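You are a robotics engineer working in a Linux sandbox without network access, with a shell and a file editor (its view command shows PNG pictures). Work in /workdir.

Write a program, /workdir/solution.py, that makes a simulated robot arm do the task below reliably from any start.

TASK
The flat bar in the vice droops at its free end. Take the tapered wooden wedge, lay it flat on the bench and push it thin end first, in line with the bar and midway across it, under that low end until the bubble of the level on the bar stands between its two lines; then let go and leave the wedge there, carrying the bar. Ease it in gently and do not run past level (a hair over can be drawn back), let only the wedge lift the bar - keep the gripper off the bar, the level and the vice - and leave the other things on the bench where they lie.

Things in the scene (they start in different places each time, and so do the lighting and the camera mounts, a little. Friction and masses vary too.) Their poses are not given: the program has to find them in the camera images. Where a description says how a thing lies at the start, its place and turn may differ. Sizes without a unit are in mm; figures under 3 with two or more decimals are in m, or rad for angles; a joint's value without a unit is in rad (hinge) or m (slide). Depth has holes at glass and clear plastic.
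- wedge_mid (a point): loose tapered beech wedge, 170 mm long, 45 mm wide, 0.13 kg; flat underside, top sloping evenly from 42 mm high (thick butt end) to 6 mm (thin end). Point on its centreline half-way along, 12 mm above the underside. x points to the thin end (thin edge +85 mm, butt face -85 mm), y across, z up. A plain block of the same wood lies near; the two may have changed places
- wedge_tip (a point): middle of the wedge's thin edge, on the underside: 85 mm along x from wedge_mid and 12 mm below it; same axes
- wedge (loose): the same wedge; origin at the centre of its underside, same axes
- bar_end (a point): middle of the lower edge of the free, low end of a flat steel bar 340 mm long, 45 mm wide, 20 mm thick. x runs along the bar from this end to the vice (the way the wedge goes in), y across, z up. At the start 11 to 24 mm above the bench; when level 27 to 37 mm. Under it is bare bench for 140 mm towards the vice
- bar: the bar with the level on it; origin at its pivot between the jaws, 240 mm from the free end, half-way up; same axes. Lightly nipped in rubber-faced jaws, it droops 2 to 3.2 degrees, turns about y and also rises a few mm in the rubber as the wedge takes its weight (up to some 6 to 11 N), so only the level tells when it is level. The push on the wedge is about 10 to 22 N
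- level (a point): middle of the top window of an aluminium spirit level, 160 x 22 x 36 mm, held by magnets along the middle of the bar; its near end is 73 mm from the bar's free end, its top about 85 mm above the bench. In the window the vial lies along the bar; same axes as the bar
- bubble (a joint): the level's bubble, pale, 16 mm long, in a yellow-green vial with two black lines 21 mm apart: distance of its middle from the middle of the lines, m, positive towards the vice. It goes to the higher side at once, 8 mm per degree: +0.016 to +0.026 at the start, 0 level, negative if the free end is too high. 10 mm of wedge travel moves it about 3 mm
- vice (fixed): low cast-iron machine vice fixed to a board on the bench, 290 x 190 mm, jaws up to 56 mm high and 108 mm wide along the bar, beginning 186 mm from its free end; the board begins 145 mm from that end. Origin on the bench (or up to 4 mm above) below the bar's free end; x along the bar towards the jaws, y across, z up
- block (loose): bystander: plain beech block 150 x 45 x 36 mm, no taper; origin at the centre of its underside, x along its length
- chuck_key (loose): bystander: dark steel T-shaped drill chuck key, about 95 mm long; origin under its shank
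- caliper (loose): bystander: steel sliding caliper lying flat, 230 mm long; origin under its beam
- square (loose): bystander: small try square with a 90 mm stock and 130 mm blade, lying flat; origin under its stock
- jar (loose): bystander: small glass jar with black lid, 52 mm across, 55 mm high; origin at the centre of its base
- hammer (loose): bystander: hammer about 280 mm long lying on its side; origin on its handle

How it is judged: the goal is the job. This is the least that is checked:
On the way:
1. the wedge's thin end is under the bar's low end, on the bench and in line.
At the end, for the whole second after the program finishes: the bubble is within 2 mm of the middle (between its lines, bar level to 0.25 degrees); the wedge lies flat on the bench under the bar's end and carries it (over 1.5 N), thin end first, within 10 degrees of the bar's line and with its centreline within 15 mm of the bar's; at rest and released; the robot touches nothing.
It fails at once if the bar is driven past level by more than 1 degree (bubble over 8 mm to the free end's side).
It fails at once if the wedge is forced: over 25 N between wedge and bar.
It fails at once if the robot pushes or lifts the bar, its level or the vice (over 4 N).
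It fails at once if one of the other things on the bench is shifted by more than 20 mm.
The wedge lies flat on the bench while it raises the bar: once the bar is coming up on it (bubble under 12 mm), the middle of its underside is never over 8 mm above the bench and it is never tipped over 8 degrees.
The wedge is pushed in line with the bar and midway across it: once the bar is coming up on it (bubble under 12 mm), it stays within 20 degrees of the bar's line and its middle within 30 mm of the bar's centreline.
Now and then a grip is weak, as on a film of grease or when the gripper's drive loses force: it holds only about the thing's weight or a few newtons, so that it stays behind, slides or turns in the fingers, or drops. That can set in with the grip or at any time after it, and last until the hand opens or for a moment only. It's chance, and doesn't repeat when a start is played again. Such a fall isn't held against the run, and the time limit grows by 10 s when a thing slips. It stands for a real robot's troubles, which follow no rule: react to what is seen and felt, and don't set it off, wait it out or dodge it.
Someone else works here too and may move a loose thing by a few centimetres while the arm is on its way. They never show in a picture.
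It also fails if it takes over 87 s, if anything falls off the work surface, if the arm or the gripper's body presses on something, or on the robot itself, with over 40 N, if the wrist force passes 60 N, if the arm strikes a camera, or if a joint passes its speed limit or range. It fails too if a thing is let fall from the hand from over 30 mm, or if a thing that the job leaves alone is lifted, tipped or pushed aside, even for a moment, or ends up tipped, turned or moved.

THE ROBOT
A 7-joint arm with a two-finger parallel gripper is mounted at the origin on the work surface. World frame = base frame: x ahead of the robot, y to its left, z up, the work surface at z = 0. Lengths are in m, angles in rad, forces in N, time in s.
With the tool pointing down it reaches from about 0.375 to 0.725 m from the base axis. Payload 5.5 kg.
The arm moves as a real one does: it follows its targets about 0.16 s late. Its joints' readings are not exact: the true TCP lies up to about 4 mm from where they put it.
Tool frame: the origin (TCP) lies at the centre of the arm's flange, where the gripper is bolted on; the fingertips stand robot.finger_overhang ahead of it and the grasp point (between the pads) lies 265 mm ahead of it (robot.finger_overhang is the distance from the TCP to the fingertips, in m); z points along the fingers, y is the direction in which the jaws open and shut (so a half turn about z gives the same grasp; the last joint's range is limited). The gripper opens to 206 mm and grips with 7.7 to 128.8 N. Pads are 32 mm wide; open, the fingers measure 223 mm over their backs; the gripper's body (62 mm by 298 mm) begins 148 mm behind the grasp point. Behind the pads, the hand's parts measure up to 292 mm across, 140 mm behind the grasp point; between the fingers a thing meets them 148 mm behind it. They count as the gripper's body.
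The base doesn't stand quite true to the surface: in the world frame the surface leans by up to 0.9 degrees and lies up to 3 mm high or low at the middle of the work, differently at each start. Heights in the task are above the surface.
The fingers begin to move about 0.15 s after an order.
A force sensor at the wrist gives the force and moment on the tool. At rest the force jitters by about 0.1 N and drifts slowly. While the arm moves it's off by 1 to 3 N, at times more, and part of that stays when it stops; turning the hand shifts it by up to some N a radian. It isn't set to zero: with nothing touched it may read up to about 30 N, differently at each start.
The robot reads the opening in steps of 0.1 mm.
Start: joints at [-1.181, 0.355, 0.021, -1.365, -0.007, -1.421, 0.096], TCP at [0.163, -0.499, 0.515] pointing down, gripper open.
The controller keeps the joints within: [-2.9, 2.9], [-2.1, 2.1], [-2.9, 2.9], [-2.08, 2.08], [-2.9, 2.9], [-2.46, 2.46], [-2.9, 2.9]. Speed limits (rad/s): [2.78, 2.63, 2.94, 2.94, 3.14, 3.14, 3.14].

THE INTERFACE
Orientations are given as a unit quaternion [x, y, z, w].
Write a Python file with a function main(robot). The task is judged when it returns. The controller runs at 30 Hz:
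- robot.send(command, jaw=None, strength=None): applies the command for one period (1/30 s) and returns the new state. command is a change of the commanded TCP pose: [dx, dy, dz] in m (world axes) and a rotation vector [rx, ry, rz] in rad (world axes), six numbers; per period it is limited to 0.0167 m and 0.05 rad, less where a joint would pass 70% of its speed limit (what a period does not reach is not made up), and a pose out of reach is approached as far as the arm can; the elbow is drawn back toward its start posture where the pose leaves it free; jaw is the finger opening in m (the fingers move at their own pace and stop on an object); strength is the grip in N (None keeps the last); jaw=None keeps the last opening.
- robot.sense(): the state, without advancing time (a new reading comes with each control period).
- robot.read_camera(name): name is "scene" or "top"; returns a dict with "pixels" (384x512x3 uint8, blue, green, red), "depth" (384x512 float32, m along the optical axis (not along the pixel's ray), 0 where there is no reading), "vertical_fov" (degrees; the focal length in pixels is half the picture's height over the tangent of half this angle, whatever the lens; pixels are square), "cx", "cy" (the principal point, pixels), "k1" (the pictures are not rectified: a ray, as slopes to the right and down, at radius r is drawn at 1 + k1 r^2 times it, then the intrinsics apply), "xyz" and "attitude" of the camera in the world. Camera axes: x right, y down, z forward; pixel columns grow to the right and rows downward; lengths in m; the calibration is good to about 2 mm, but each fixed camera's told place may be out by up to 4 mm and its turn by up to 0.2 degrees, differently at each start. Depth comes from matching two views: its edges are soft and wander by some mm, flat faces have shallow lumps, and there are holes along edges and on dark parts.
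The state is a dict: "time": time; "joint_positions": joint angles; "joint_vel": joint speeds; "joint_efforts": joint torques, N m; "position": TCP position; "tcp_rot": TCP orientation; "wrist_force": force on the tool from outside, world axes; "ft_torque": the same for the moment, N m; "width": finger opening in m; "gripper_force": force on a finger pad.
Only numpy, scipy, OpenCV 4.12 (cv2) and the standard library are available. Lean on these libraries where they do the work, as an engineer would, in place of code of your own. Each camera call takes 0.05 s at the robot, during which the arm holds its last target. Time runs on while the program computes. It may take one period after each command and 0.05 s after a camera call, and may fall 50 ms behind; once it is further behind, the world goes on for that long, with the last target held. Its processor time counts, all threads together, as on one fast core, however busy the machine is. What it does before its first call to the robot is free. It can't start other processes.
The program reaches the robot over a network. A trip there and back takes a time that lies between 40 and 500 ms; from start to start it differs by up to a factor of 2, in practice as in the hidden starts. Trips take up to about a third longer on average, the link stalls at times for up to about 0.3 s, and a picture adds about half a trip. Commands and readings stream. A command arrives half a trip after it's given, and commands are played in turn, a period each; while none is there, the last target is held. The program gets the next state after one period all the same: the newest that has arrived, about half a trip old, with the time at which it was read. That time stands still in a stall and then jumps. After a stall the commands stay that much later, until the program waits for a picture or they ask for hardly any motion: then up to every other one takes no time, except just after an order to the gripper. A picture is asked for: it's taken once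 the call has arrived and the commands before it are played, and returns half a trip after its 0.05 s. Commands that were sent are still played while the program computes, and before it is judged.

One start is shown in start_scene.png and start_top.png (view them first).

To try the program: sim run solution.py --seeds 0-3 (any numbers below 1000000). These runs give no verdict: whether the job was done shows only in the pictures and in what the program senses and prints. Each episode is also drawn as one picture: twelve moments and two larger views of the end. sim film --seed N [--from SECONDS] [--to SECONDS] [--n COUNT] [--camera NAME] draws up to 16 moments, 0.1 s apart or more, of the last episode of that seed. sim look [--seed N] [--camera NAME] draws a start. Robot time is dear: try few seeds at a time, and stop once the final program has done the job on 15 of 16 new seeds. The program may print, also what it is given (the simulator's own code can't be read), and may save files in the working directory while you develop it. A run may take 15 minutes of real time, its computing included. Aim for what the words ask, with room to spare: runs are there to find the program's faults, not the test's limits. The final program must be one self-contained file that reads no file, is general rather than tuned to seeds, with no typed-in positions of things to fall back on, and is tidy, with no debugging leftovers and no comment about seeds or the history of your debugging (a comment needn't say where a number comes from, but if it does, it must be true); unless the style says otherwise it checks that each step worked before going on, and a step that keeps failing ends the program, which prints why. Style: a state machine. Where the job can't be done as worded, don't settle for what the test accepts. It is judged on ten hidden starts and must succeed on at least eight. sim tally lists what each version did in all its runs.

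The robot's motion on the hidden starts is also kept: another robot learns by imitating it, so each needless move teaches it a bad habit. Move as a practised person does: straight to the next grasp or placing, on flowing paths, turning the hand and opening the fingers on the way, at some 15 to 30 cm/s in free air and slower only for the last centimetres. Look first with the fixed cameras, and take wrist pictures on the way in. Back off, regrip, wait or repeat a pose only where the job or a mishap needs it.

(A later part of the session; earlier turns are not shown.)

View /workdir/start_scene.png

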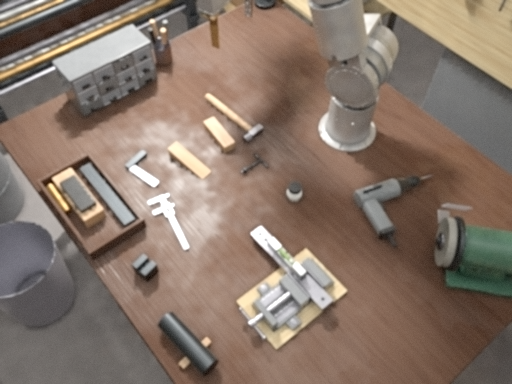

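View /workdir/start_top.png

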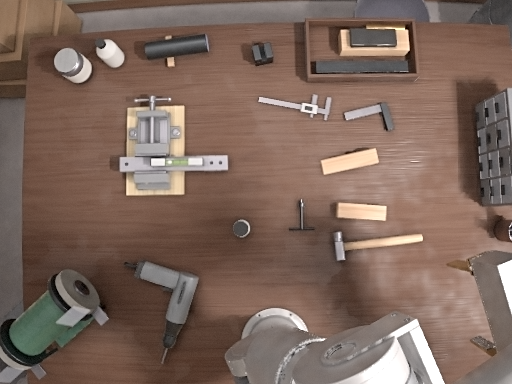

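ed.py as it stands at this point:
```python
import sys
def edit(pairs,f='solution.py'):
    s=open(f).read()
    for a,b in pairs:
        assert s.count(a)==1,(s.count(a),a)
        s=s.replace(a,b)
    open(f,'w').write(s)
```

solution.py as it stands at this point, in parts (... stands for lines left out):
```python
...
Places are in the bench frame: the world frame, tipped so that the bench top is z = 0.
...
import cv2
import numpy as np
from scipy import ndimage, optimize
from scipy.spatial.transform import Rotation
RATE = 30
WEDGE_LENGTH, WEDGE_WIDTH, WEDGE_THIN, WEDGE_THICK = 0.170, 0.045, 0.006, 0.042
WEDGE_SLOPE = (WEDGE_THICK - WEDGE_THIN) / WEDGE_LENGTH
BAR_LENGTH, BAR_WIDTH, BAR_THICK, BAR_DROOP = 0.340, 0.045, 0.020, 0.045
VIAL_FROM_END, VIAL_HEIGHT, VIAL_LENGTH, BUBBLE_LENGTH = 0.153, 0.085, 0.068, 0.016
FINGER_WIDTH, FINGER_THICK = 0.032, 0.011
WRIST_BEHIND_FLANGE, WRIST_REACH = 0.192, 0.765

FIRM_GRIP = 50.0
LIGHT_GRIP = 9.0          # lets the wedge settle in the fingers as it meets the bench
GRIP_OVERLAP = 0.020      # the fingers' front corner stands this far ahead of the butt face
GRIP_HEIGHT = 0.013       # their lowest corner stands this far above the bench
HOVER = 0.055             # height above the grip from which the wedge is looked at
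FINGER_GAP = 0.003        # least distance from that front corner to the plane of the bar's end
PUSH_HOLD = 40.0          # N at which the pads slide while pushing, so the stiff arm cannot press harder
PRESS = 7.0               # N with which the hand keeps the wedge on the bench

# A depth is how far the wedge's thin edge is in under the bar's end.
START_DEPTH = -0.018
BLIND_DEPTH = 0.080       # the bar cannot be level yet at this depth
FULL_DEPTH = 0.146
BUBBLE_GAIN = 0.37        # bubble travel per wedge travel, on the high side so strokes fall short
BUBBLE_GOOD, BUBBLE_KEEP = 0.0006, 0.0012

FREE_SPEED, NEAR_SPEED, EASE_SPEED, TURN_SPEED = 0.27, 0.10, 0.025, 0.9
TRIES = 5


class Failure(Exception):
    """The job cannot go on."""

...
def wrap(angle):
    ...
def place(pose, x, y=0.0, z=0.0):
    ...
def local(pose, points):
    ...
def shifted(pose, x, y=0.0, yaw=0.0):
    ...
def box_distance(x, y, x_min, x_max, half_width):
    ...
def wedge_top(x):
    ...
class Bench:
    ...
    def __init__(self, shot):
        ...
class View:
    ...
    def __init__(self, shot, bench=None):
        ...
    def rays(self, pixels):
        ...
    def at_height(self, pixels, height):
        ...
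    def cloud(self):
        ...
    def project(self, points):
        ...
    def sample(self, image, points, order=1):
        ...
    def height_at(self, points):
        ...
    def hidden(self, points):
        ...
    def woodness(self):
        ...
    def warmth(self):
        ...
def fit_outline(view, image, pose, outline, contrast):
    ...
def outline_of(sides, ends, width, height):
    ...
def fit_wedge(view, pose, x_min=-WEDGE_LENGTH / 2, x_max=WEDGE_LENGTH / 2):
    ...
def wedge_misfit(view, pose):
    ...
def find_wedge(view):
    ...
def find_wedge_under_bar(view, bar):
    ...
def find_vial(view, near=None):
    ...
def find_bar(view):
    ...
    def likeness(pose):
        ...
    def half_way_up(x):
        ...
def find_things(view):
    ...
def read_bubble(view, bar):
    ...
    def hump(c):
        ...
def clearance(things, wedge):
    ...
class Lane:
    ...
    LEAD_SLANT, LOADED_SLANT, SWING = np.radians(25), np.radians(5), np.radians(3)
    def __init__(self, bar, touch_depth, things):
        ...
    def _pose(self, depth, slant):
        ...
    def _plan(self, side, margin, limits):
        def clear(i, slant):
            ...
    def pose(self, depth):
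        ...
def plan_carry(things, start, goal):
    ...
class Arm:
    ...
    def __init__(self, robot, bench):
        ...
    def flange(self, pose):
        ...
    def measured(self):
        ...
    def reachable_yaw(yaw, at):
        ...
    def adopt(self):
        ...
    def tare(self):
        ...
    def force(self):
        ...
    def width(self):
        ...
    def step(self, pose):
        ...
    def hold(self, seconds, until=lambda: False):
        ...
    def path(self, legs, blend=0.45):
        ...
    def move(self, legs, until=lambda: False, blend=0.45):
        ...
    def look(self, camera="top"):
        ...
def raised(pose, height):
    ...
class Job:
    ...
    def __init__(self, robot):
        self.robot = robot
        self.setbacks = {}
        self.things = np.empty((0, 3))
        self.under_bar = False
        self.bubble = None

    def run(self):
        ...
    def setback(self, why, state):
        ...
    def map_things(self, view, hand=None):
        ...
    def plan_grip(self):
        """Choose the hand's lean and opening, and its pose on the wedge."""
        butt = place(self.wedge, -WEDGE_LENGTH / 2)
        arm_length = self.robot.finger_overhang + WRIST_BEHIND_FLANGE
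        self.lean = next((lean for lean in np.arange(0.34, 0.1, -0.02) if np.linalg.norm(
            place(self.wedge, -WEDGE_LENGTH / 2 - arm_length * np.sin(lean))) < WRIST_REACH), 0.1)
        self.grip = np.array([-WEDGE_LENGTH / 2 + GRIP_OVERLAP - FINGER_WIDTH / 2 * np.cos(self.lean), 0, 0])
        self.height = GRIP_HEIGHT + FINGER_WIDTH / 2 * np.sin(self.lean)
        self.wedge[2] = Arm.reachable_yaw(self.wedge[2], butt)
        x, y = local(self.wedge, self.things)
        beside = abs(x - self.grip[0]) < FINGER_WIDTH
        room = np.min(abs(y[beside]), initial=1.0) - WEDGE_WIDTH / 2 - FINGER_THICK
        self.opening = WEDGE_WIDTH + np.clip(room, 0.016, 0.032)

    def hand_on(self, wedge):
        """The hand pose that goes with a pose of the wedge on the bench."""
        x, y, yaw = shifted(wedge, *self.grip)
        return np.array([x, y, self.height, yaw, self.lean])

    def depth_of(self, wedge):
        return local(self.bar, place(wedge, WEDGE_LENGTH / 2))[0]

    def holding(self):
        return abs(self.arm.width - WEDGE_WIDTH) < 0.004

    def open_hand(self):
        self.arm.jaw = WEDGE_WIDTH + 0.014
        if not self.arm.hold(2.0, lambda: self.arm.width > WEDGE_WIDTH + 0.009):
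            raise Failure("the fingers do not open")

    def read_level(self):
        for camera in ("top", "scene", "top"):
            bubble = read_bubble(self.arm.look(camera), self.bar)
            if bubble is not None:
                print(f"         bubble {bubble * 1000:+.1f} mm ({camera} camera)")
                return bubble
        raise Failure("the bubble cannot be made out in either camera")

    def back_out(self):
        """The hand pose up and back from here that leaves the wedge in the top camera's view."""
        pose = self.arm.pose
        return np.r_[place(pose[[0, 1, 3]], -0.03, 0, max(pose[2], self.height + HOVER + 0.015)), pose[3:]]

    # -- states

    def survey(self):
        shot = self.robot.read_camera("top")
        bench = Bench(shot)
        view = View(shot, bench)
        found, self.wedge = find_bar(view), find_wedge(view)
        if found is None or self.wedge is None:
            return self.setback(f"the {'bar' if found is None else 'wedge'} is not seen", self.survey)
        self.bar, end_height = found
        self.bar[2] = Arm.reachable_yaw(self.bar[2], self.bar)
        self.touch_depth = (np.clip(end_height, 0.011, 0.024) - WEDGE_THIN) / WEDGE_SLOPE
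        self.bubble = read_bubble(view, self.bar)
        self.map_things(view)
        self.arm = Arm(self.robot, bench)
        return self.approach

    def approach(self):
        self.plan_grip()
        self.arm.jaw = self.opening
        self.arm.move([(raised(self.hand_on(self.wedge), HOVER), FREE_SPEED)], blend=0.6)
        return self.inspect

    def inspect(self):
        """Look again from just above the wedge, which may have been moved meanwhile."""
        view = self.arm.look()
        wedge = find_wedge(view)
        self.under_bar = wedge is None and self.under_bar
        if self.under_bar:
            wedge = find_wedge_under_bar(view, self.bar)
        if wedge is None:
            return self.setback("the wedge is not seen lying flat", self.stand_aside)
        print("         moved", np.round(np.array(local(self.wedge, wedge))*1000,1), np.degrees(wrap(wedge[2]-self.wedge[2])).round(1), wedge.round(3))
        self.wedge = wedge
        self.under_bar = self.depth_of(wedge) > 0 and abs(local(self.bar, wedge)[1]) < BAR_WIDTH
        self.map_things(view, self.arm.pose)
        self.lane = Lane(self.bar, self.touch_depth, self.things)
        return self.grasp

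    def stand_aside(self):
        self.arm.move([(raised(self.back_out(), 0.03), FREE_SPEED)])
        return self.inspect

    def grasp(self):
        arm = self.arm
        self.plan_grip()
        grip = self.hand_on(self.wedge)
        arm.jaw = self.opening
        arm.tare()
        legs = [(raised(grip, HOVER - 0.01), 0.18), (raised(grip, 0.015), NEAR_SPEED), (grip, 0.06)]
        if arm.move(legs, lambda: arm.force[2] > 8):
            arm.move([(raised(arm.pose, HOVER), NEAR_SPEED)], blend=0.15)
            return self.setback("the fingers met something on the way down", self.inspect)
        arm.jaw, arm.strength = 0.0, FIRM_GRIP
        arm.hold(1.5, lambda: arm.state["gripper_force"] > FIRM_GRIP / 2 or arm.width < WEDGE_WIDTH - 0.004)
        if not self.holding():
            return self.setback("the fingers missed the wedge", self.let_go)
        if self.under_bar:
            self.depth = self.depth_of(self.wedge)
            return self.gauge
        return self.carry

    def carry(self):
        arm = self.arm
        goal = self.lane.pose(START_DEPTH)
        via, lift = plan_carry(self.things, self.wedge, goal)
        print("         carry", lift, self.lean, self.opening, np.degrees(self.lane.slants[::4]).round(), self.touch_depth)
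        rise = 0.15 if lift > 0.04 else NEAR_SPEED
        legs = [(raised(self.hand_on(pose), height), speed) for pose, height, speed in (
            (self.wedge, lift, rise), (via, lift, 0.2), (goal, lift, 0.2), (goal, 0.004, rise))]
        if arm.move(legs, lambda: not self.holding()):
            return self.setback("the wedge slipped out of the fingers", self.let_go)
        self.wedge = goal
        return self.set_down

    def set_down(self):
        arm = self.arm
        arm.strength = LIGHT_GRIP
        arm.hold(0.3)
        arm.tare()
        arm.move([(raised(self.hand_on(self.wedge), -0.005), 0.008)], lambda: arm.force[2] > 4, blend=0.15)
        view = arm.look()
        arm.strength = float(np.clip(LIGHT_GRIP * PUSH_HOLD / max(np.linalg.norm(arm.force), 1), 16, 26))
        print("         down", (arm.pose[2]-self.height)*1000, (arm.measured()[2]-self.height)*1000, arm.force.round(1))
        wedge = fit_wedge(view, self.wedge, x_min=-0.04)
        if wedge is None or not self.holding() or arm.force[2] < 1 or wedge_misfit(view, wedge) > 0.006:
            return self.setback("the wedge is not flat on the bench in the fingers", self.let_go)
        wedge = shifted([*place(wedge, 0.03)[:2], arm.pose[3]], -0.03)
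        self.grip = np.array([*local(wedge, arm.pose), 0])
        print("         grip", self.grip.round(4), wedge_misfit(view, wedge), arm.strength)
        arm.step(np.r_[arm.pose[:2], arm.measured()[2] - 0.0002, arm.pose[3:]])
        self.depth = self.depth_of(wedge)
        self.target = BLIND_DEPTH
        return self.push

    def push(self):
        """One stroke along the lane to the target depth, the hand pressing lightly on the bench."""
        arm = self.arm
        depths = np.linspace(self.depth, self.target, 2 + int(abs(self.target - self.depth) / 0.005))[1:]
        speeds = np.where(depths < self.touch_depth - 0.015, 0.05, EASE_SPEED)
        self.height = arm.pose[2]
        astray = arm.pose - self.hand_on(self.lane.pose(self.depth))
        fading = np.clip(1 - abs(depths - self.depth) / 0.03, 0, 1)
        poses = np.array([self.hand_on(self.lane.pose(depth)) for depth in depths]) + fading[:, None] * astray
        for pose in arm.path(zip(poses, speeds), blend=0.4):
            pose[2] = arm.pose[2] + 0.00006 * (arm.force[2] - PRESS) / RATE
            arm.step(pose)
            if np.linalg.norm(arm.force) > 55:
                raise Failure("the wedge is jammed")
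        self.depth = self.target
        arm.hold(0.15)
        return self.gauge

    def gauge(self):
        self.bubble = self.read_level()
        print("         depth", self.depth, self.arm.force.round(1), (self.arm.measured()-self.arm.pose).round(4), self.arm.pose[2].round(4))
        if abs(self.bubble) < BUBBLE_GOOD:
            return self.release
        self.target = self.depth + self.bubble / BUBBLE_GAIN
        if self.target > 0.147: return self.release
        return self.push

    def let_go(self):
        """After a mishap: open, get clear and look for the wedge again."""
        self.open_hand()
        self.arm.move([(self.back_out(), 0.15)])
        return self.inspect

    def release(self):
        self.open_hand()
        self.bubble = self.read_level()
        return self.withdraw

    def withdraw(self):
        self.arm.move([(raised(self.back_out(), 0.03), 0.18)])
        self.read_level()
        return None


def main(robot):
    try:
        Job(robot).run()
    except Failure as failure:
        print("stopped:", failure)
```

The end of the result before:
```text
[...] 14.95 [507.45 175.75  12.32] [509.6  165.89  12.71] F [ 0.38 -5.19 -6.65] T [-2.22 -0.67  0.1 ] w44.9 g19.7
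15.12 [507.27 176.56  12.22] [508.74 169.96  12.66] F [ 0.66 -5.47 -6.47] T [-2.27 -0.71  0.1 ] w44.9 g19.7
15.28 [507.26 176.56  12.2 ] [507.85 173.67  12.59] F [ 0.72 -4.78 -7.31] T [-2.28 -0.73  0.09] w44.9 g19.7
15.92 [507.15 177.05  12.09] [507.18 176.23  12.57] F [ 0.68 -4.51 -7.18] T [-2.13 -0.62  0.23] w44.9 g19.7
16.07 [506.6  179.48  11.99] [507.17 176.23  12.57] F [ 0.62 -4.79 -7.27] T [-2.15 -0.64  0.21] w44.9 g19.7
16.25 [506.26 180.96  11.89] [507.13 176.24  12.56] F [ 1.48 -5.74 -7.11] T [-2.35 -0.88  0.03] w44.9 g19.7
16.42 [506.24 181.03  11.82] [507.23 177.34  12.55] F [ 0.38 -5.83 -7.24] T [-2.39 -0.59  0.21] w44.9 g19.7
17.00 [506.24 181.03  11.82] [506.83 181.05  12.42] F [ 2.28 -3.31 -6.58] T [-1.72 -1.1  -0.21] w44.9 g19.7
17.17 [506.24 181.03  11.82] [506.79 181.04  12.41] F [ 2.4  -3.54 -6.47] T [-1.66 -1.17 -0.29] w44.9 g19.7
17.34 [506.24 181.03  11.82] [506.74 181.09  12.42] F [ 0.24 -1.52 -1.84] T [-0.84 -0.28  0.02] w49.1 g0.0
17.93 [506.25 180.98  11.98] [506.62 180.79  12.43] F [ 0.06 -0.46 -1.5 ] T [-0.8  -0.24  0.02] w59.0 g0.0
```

```bash
cd /workdir; python3 - <<'E'
s=open('solution.py').read()
i=s.index('    def open_hand(self):'); j=s.index('def main(robot):')
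s=s[:i]+'''    def open_hand(self):
        self.arm.jaw = self.arm.width + 0.014
        if not self.arm.hold(2.0, lambda: self.arm.width > self.arm.jaw - 0.006):
            raise Failure("the fingers do not open")

    def close_hand(self, strength):
        arm = self.arm
        arm.jaw, arm.strength = 0.0, strength
        arm.hold(1.2, lambda: arm.state["gripper_force"] > strength / 2 or arm.width < WEDGE_WIDTH - 0.004)
        return self.holding()

    def read_level(self):
        for camera in ("top", "scene", "top"):
            bubble = read_bubble(self.arm.look(camera), self.bar)
            if bubble is not None:
                print(f"         bubble {bubble * 1000:+.1f} mm ({camera} camera)")
                return bubble
        raise Failure("the bubble cannot be made out in either camera")

    def press(self, pose):
        """Step to a hand pose at the height that keeps the wedge down on the bench.

        Joint friction lets the hand sag or ride up by a few millimetres. The height at which the bench
        was last felt is kept; returns how far the hand, and with it the wedge's butt, is above that.
        """
        arm = self.arm
        height, force = arm.measured()[2], arm.force[2]
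        if force > TOUCH:
            self.floor = height
        lift = max(height - self.floor, 0)
        climb = 0.00006 * (force - PRESS) - 1.2 * lift
        arm.step(np.r_[pose[:2], max(arm.pose[2] + climb / RATE, LOWEST_HAND), pose[3:]])
        if np.linalg.norm(arm.force) > JAM_FORCE:
            raise Failure("the wedge is jammed")
        return lift

    # -- states

    def survey(self):
        shot = self.robot.read_camera("top")
        bench = Bench(shot)
        view = View(shot, bench)
        found, self.wedge = find_bar(view), find_wedge(view)
        if found is None or self.wedge is None:
            return self.setback(f"the {'bar' if found is None else 'wedge'} is not seen", self.survey)
        self.bar, end_height = found
        self.bar[2] = Arm.reachable_yaw(self.bar[2], self.bar)
        self.touch_depth = (np.clip(end_height, 0.011, 0.024) - WEDGE_THIN) / WEDGE_SLOPE
        self.bubble = read_bubble(view, self.bar)
        self.map_things(view)
        self.arm = Arm(self.robot, bench)
        return self.approach

    def approach(self):
        self.plan_grip()
        self.arm.jaw = self.opening
        self.arm.move([(raised(self.hand_on(self.wedge), HOVER), FREE_SPEED)], blend=0.6)
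        return self.inspect

    def inspect(self):
        """Look from just above the wedge, which may have been moved meanwhile."""
        view = self.arm.look()
        if np.linalg.norm((self.arm.measured() - self.arm.pose)[:3]) > 0.015:
            self.arm.adopt()
        wedge = find_wedge_under_bar(view, self.bar) if self.under_bar else None
        if wedge is None:
            wedge = find_wedge(view)
        if wedge is None:
            return self.setback("the wedge is not seen lying flat", self.stand_aside)
        print("         moved", np.round(np.array(local(self.wedge, wedge))*1000,1), np.degrees(wrap(wedge[2]-self.wedge[2])).round(1), wedge.round(3)) #DBG
        self.wedge = wedge
        self.under_bar = self.depth_of(wedge) > 0 and abs(local(self.bar, place(wedge, WEDGE_LENGTH / 2))[1]) < BAR_WIDTH
        self.map_things(view, self.arm.pose)
        self.lane = Lane(self.bar, self.touch_depth, self.things)
        return self.grasp

    def stand_aside(self):
        """Lift the hand and swing it back about the base, out of the top camera's view of the wedge."""
        pose = self.arm.pose
        up = np.r_[pose[:2], max(pose[2], self.height + HOVER), pose[3:]]
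        swing = -0.14 * np.sign(np.sin(pose[3] - np.arctan2(pose[1], pose[0])))
        back = np.r_[place((0, 0, swing), pose[0], pose[1], max(up[2], 0.10)), pose[3:]]
        self.arm.move([(up, 0.15), (back, FREE_SPEED)])
        return self.inspect

    def grasp(self):
        arm = self.arm
        self.plan_grip()
        grip = self.hand_on(self.wedge)
        arm.jaw = self.opening
        arm.tare()
        legs = [(raised(grip, HOVER - 0.008), 0.18), (raised(grip, 0.015), NEAR_SPEED), (grip, 0.06)]
        if arm.move(legs, lambda: arm.force[2] > 8):
            arm.move([(raised(arm.pose, HOVER), NEAR_SPEED)], blend=0.15)
            return self.setback("the fingers met something on the way down", self.inspect)
        if self.under_bar:
            arm.hold(0.3)
            arm.tare()
            self.depth, self.floor = self.depth_of(self.wedge), arm.measured()[2]
            return self.take_hold
        if not self.close_hand(FIRM_GRIP):
            return self.setback("the fingers did not get hold of the wedge", self.let_go)
        return self.carry

    def carry(self):
        arm = self.arm
        goal = self.lane.pose(START_DEPTH)
        via, lift = plan_carry(self.things, self.wedge, goal)
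        print("         carry", lift, self.lean, self.opening, np.degrees(self.lane.slants[::4]).round(), self.touch_depth) #DBG
        rise = 0.15 if lift > 0.04 else NEAR_SPEED
        legs = [(raised(self.hand_on(pose), height), speed) for pose, height, speed in (
            (self.wedge, lift, rise), (via, lift, 0.2), (goal, lift, 0.2), (goal, 0.007, rise), (goal, 0.003, 0.02))]
        for pose in arm.path(legs):
            if pose[2] < min(arm.pose[2], self.height + 0.008):
                arm.strength = LIGHT_GRIP
            arm.step(pose)
            if arm.width < WEDGE_WIDTH - 0.004:
                return self.setback("the wedge slipped out of the fingers", self.let_go)
        self.wedge = goal
        return self.set_down

    def set_down(self):
        """Lower the lightly held wedge until the bench is felt, and see where it lies in the hand."""
        arm = self.arm
        arm.tare()
        arm.move([(raised(self.hand_on(self.wedge), -0.006), 0.008)], lambda: arm.force[2] > 6, blend=0.1)
        view = arm.look()
        print("         down", (arm.pose[2]-self.height)*1000, (arm.measured()[2]-self.height)*1000, arm.force.round(1)) #DBG
        seen = fit_wedge(view, self.wedge, x_min=-0.04)
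        if seen is None or not self.holding() or arm.force[2] < TOUCH or wedge_misfit(view, seen) > 0.007:
            return self.setback("the wedge did not come down flat and firm in the fingers", self.let_go)
        self.wedge = shifted([*place(seen, 0.03)[:2], arm.pose[3]], -0.03)      # the pads set its yaw
        grip = np.array(local(self.wedge, arm.pose))
        print("         grip", grip.round(4), wedge_misfit(view, seen)) #DBG
        if np.linalg.norm(grip - self.grip) > 0.011:
            return self.setback("the wedge has slid in the fingers", self.let_go)
        self.grip = grip
        # The pads slid at the force now felt, which tells how hard they must pinch for the push.
        self.push_grip = float(np.clip(LIGHT_GRIP * PUSH_HOLD / np.linalg.norm(arm.force), 14, 22))
        arm.strength = self.push_grip
        self.depth, self.target, self.floor = self.depth_of(self.wedge), BLIND_DEPTH, arm.measured()[2]
        return self.push

    def take_hold(self):
        """Close on the wedge where it lies under the bar."""
        if not self.close_hand(self.push_grip):
            return self.setback("the fingers did not get hold of the wedge", self.let_go)
        self.bubble = self.read_level()
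        return self.aim

    def push(self):
        """One stroke along the lane to the target depth."""
        arm = self.arm
        depths = np.linspace(self.depth, self.target, 2 + int(abs(self.target - self.depth) / 0.005))[1:]
        speeds = np.where(depths < self.touch_depth - 0.010, SLIDE_SPEED, EASE_SPEED)
        astray = arm.pose - self.hand_on(self.lane.pose(self.depth))
        fading = np.clip(1 - abs(depths - self.depth) / 0.03, 0, 1)
        poses = np.array([self.hand_on(self.lane.pose(depth)) for depth in depths]) + fading[:, None] * astray
        self.under_bar = True
        for pose in arm.path(zip(poses, speeds), blend=0.35):
            self.press(pose)
            if not self.holding():
                return self.setback("the grip gave way during the push", self.let_go)
        for tick in range(2 * RATE):
            if self.press(arm.pose) < 0.0003 and tick >= 4:
                break
        return self.gauge

    def gauge(self):
        """Read the level and check that the wedge went along with the hand."""
        before, self.bubble = self.bubble, self.read_level()
        travel = self.target - max(self.depth, self.touch_depth + 0.020)
        self.depth = self.target
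        print("         depth", self.depth, before, self.arm.force.round(1), (self.arm.measured()-self.arm.pose).round(4), round(self.arm.measured()[2]-self.floor,4),round(self.floor,4)) #DBG
        if before is not None and before - self.bubble < 0.5 * BUBBLE_GAIN * travel - 0.001 and travel > 0:
            return self.setback("the fingers slid along the wedge", self.let_go)
        return self.aim

    def aim(self):
        """Choose the next stroke from the bubble."""
        if abs(self.bubble) < BUBBLE_GOOD:
            return self.release
        self.strokes += 1
        if self.strokes > 15:
            raise Failure("the bubble does not come to the middle")
        wanted = self.depth + self.bubble / BUBBLE_GAIN
        front_corner = self.grip[0] + FINGER_WIDTH / 2 * np.cos(self.lean)
        limit = WEDGE_LENGTH / 2 - front_corner - FINGER_GAP
        self.target = min(wanted, limit)
        if (wanted - self.target) * BUBBLE_GAIN > BUBBLE_GOOD:
            return self.setback("the fingers would come too near the bar", self.let_go)
        return self.push

    def let_go(self):
        """After a mishap: free the wedge before looking for it again."""
        if self.arm.width > WEDGE_WIDTH - 0.01:
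            self.open_hand()
        return self.stand_aside

    def release(self):
        """Open, and check that the bar stays level on the wedge alone."""
        self.open_hand()
        self.bubble = self.read_level()
        if abs(self.bubble) > BUBBLE_KEEP:
            self.arm.tare()
            self.floor = self.arm.measured()[2]
            return self.setback("the bar settled off level", self.take_hold)
        return self.withdraw

    def withdraw(self):
        pose = self.arm.pose
        away = place(pose[[0, 1, 3]], -0.035, 0, pose[2] + 0.09)
        self.arm.move([(np.r_[away, pose[3:]], 0.18)])
        self.bubble = self.read_level()
        if abs(self.bubble) > BUBBLE_BETWEEN_LINES:
            return self.setback("the bar settled off level", self.inspect)
        print("done: the wedge carries the bar level")
        return None


'''+s[j:]
open('solution.py','w').write(s)
from ed import edit
edit([
('PUSH_HOLD = 40.0 ','PUSH_HOLD = 33.0 '),
('''the wedge on the bench

''','''the wedge on the bench
TOUCH = 4.0               # N from which the bench counts as felt
JAM_FORCE = 52.0
LOWEST_HAND = 0.002

'''),
('BUBBLE_GAIN = 0.37','BUBBLE_GAIN = 0.35'),
('BUBBLE_GOOD, BUBBLE_KEEP = 0.0006, 0.0012','BUBBLE_GOOD, BUBBLE_KEEP, BUBBLE_BETWEEN_LINES = 0.0006, 0.0012, 0.0016'),
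('FREE_SPEED, NEAR_SPEED, EASE_SPEED, TURN_SPEED = 0.27, 0.10, 0.025, 0.9','FREE_SPEED, NEAR_SPEED, SLIDE_SPEED, EASE_SPEED, TURN_SPEED = 0.27, 0.10, 0.05, 0.028, 0.9'),
('''        self.bubble = None
''','''        self.push_grip = 18.0
        self.strokes = 0
'''),
('''        self.grip = np.array([-WEDGE_LENGTH / 2 + GRIP_OVERLAP - FINGER_WIDTH / 2 * np.cos(self.lean), 0, 0])
''','''        overlap = GRIP_OVERLAP
        if self.under_bar and self.bubble is not None:     # what sticks out once level must hold the fingers
            left = WEDGE_LENGTH - self.depth_of(self.wedge) - self.bubble / BUBBLE_GAIN
            overlap = np.clip(left - FINGER_GAP - 0.005, 0.012, GRIP_OVERLAP)
        self.grip = np.array([-WEDGE_LENGTH / 2 + overlap - FINGER_WIDTH / 2 * np.cos(self.lean), 0])
'''),
('''        beside = abs(x - self.grip[0]) < FINGER_WIDTH
''','''        beside = (abs(x - self.grip[0]) < FINGER_WIDTH) & (abs(y) > WEDGE_WIDTH / 2)
'''),
('''        return abs(self.arm.width - WEDGE_WIDTH) < 0.004
''','''        """Whether the fingers stand at the wedge's width and pinch it."""
        return abs(self.arm.width - WEDGE_WIDTH) < 0.004 and self.arm.state["gripper_force"] > LIGHT_GRIP / 2
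'''),
])
E
cat solution.py wrap.txt > dev.py; sim run dev.py --seeds 0-3
```

```text
seed 0: ran (16.86 s, 0.23 s of it while the program computed)
  peaks (forces smoothed over 0.04 s; joint_speed as a share of its limit): {'wrist_N': 36.0, 'joint_speed': 0.19}
  printed:
      0.0 s  survey
      0.4 s  approach
      2.4 s  inspect
             moved [ 0.8 -0.3] 0.3 [ 0.45  -0.244  1.596]
      2.8 s  grasp
      4.4 s  carry
             carry 0.02 0.34 0.077 [-5. -5. -5. -5. -0. -0. -0. -0. -0.] 0.040694437835764395
      6.3 s  set_down
             down -3.4000000000000004 -1.723302787580365 [-1.7 -2.3 16.7]
             grip [-0.0826  0.0019] 0.003044048041806503
      7.5 s  push
     10.9 s  gauge
             bubble +9.0 mm (top camera)
             depth 0.08 0.020746889435625342 [ -3.3 -11.2  28.3] [ 0.0009 -0.0006  0.0001  0.0046 -0.0017] -0.0002 0.0135
     11.2 s  aim
     11.2 s  push
     12.7 s  gauge
             bubble +0.6 mm (top camera)
             depth 0.10584988050905386 0.00904745817816885 [-0.6 -8.7 10.9] [ 0.0002  0.0009 -0.0017  0.0051 -0.0007] 0.0 0.0132
     13.0 s  aim
     13.0 s  release
             bubble +0.9 mm (top camera)
     13.8 s  withdraw
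             bubble +0.9 mm (top camera)
    done: the wedge carries the bar level
    key 10057
seed 1: ran (21.69 s, 0.23 s of it while the program computed)
  peaks (forces smoothed over 0.04 s; joint_speed as a share of its limit): {'wrist_N': 33.73, 'joint_speed': 0.19}
  printed:
      0.0 s  survey
      0.4 s  approach
      2.8 s  inspect
             moved [ 0.1 -0.7] 0.8 [ 0.554 -0.233  1.607]
      3.3 s  grasp
      5.0 s  carry
             carry 0.02 0.34 0.077 [0. 0. 0. 0. 0. 0. 0. 0. 0.] 0.04104660596218376
      7.9 s  set_down
             down -5.000000000000001 -4.241196565103048 [-1.3 -4.6 16.7]
             grip [-0.0828 -0.0026] 0.0028710347168585844
      9.5 s  push
     12.7 s  gauge
             bubble +10.1 mm (top camera)
             depth 0.08 0.024647864054363786 [-0.8 -2.3 -4.4] [ 0.0002 -0.0001 -0.0002 -0.0003 -0.0003] 0.0018 0.013
     13.2 s  aim
     13.2 s  push
     14.8 s  gauge
             bubble +1.8 mm (top camera)
             depth 0.1088843449763566 0.010109520741724807 [ 2.2 -6.2  1.1] [ 0.0006 -0.0001  0.0007 -0.0001 -0.0008] 0.0 0.013
     15.2 s  aim
     15.2 s  push
     15.9 s  gauge
             bubble +0.7 mm (top camera)
             depth 0.11390862771447822 0.0017584989583425675 [ 2.3 -8.2  6.6] [ 0.001  -0.0003  0.0009  0.     -0.0011] -0.0001 0.013
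     16.4 s  aim
     16.4 s  push
     17.0 s  gauge
             bubble -0.1 mm (top camera)
             depth 0.11578480451683168 0.0006566618808237081 [ 2.4 -8.1  5.1] [ 0.001  -0.0004  0.0009  0.0001 -0.0012] -0.0 0.0129
     17.4 s  aim
     17.4 s  release
             bubble -0.2 mm (top camera)
     18.4 s  withdraw
             bubble -0.2 mm (top camera)
    done: the wedge carries the bar level
    key 52311
seed 2: ran (19.68 s, 0.21 s of it while the program computed)
  peaks (forces smoothed over 0.04 s; joint_speed as a share of its limit): {'wrist_N': 33.21, 'joint_speed': 0.27}; upsets: ['wedge was moved 19 mm at 2.4 s']
  printed:
      0.0 s  survey
      0.4 s  approach
      2.8 s  inspect
             moved [ -7.2 -17.5] -0.4 [ 0.604 -0.257  1.453]
      3.3 s  grasp
      5.1 s  carry
             carry 0.02 0.34 0.077 [0. 0. 0. 0. 0. 0. 0. 0. 0.] 0.061378938325216056
      7.2 s  set_down
             down -3.4000000000000004 -2.101386484023228 [-2.6 -3.8 17.9]
             grip [-0.0814  0.0039] 0.003178082271533853
      8.5 s  push
     11.4 s  gauge
             bubble +14.2 mm (top camera)
             depth 0.08 0.021027864121941856 [-0.2 -4.4  0.1] [-0.0017 -0.0006 -0.0033 -0.0005 -0.0011] 0.0001 0.0135
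     11.8 s  aim
     11.8 s  push
     13.8 s  gauge
             bubble +2.3 mm (top camera)
             depth 0.1204951276722761 0.014173294685296635 [ -1.5 -12.7  20.3] [ 0.0011 -0.0018  0.0013 -0.0006 -0.0021] -0.0 0.0136
     14.2 s  aim
     14.2 s  push
     15.0 s  gauge
             bubble -0.0 mm (top camera)
             depth 0.12692449295542768 0.002250277849103051 [ -1.1 -14.1  23.3] [ 0.0007 -0.002   0.0007 -0.0013 -0.0023] -0.0 0.0135
     15.4 s  aim
     15.4 s  release
             bubble -0.1 mm (top camera)
     16.3 s  withdraw
             bubble -0.1 mm (top camera)
    done: the wedge carries the bar level
    key 48498
seed 3: ran (19.28 s, 0.21 s of it while the program computed)
  peaks (forces smoothed over 0.04 s; joint_speed as a share of its limit): {'wrist_N': 32.56, 'joint_speed': 0.17}; upsets: ['wedge was moved 25 mm at 1.6 s']
  printed:
      0.0 s  survey
      0.4 s  approach
      2.3 s  inspect
             moved [23.5 10.1] 0.3 [ 0.416 -0.231  1.69 ]
      2.8 s  grasp
      4.5 s  carry
             carry 0.07101348263025284 0.34 0.077 [0. 0. 0. 0. 0. 0. 0. 0. 0.] 0.055871908360614335
      7.5 s  set_down
             down -2.5999999999999983 -1.3832077470882775 [-2.7 -2.8 17.9]
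             grip [-0.0801 -0.0008] 0.0016619751295622665
      8.6 s  push
     11.7 s  gauge
             bubble +14.0 mm (top camera)
             depth 0.08 0.024741846144132836 [ 1.2 -3.8  7.1] [-0.0018 -0.0013 -0.0038  0.001  -0.0011] 0.0 0.0139
     12.0 s  aim
     12.0 s  push
     13.9 s  gauge
             bubble +1.4 mm (top camera)
             depth 0.11998458377920414 0.013994604322721448 [ 1.2 -6.6  6.2] [-0.0017 -0.0024 -0.0039  0.0009 -0.0026] 0.0 0.014
     14.3 s  aim
     14.3 s  push
     15.0 s  gauge
             bubble +0.3 mm (top camera)
             depth 0.12410925408262341 0.0014436346061967456 [ 1.4 -7.4  7.2] [-0.0016 -0.0025 -0.0039  0.0007 -0.0028] 0.0 0.014
     15.3 s  aim
     15.3 s  release
             bubble -0.1 mm (top camera)
     16.2 s  withdraw
             bubble +0.1 mm (top camera)
    done: the wedge carries the bar level
    key 35403
seed 0 drawn, picture: /workdir/pics/film_19_0.png
seed 1 drawn, picture: /workdir/pics/film_19_1.png
seed 2 drawn, picture: /workdir/pics/film_19_2.png
seed 3 drawn, picture: /workdir/pics/film_19_3.png
4 run
```

View /workdir/pics/film_19_3.png

```bash
cd /workdir; cat > bub.py <<'E'
import pickle,cv2,numpy as np,sys,glob,os
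import solution as S
from solution import *
keys=sys.argv[1:]
rows=[]
for k in keys:
    log,p=pickle.load(open('data/run_%s.pkl'%k,'rb'));b=Bench(p[0][2]);bar,h=find_bar(View(p[0][2],b))
    r=[];out=[]
    for n,s,sh in (p[0],p[-3],p[-2],p[-1]):
        v=View(sh,b);vial=find_vial(v,place(bar,.153,0,.085));bb=read_bubble(v,bar);out.append(None if bb is None else round(bb*1000,2))
        if vial is None: r.append(np.zeros((120,480,3),np.uint8));continue
        X,Y=np.meshgrid(np.arange(-240,240)*.0002,np.arange(-60,60)*.0002)
        P=place([vial[0],vial[1],bar[2]],X,Y,.085)
        im=np.dstack([v.sample(c,P,order=3) for c in(v.blue,v.green,v.red)]).clip(0,255).astype(np.uint8)
        for d in(-34,-10.5,0,10.5,34): cv2.line(im,(int(240+d*5),0),(int(240+d*5),14),(0,0,255))
        r.append(im)
    rows.append(np.hstack(r));print(k,out)
cv2.imwrite('m.png',np.vstack(rows))
E
python3 bub.py 10057 52311 48498 35403
```

View /workdir/m.png

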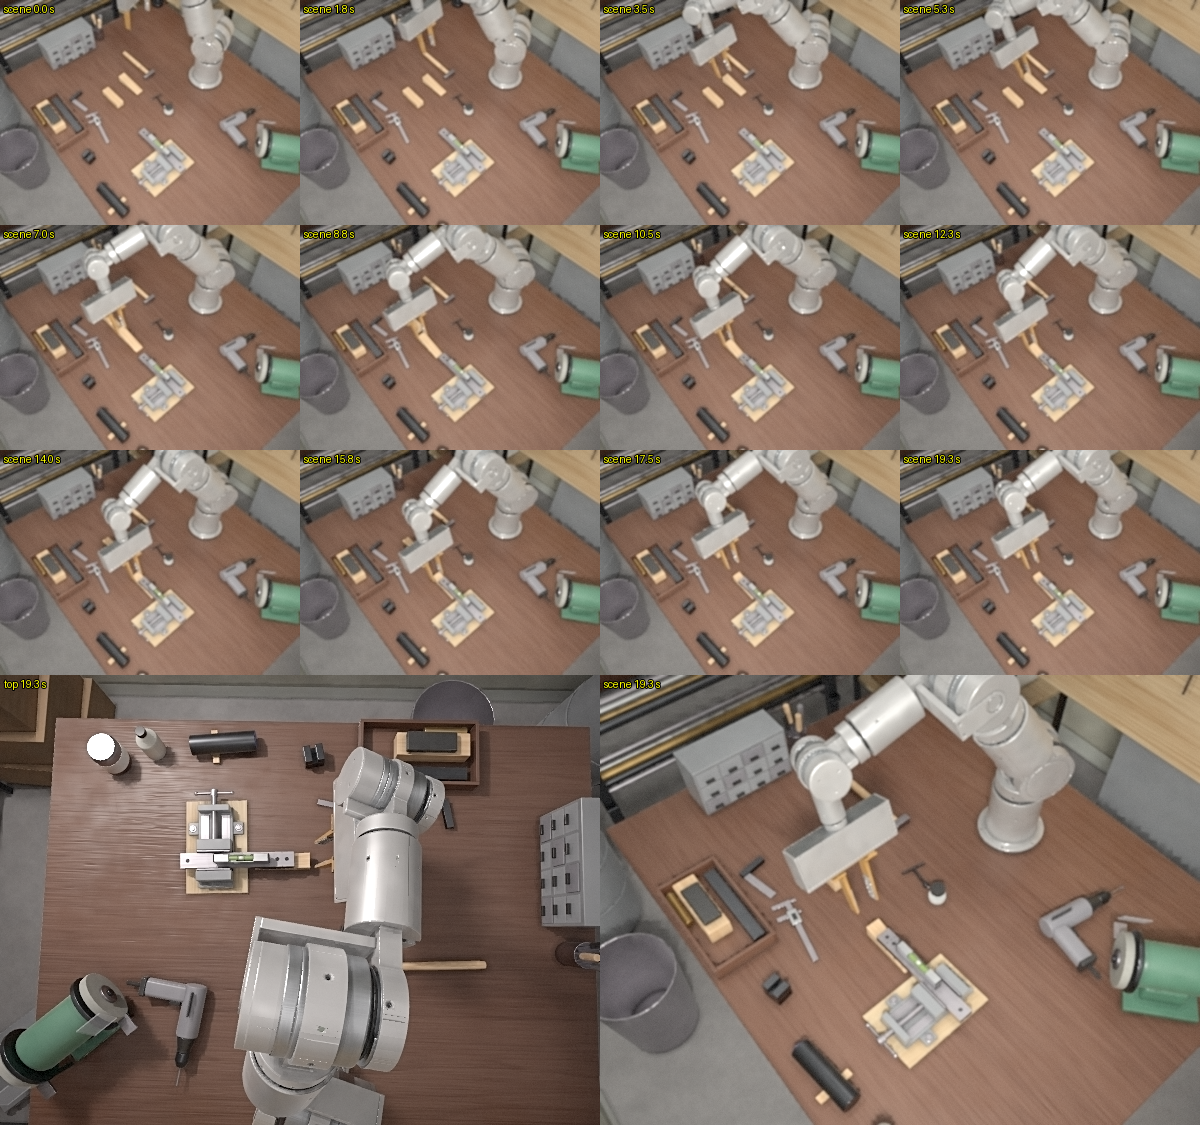

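```text
10057 [np.float64(20.75), np.float64(0.89), np.float64(0.94), np.float64(0.31)]
52311 [np.float64(24.65), np.float64(-0.22), np.float64(-0.2), np.float64(-0.21)]
48498 [np.float64(21.03), np.float64(-0.12), np.float64(-0.12), np.float64(-0.94)]
35403 [np.float64(24.74), np.float64(-0.08), np.float64(0.14), np.float64(0.64)]
```

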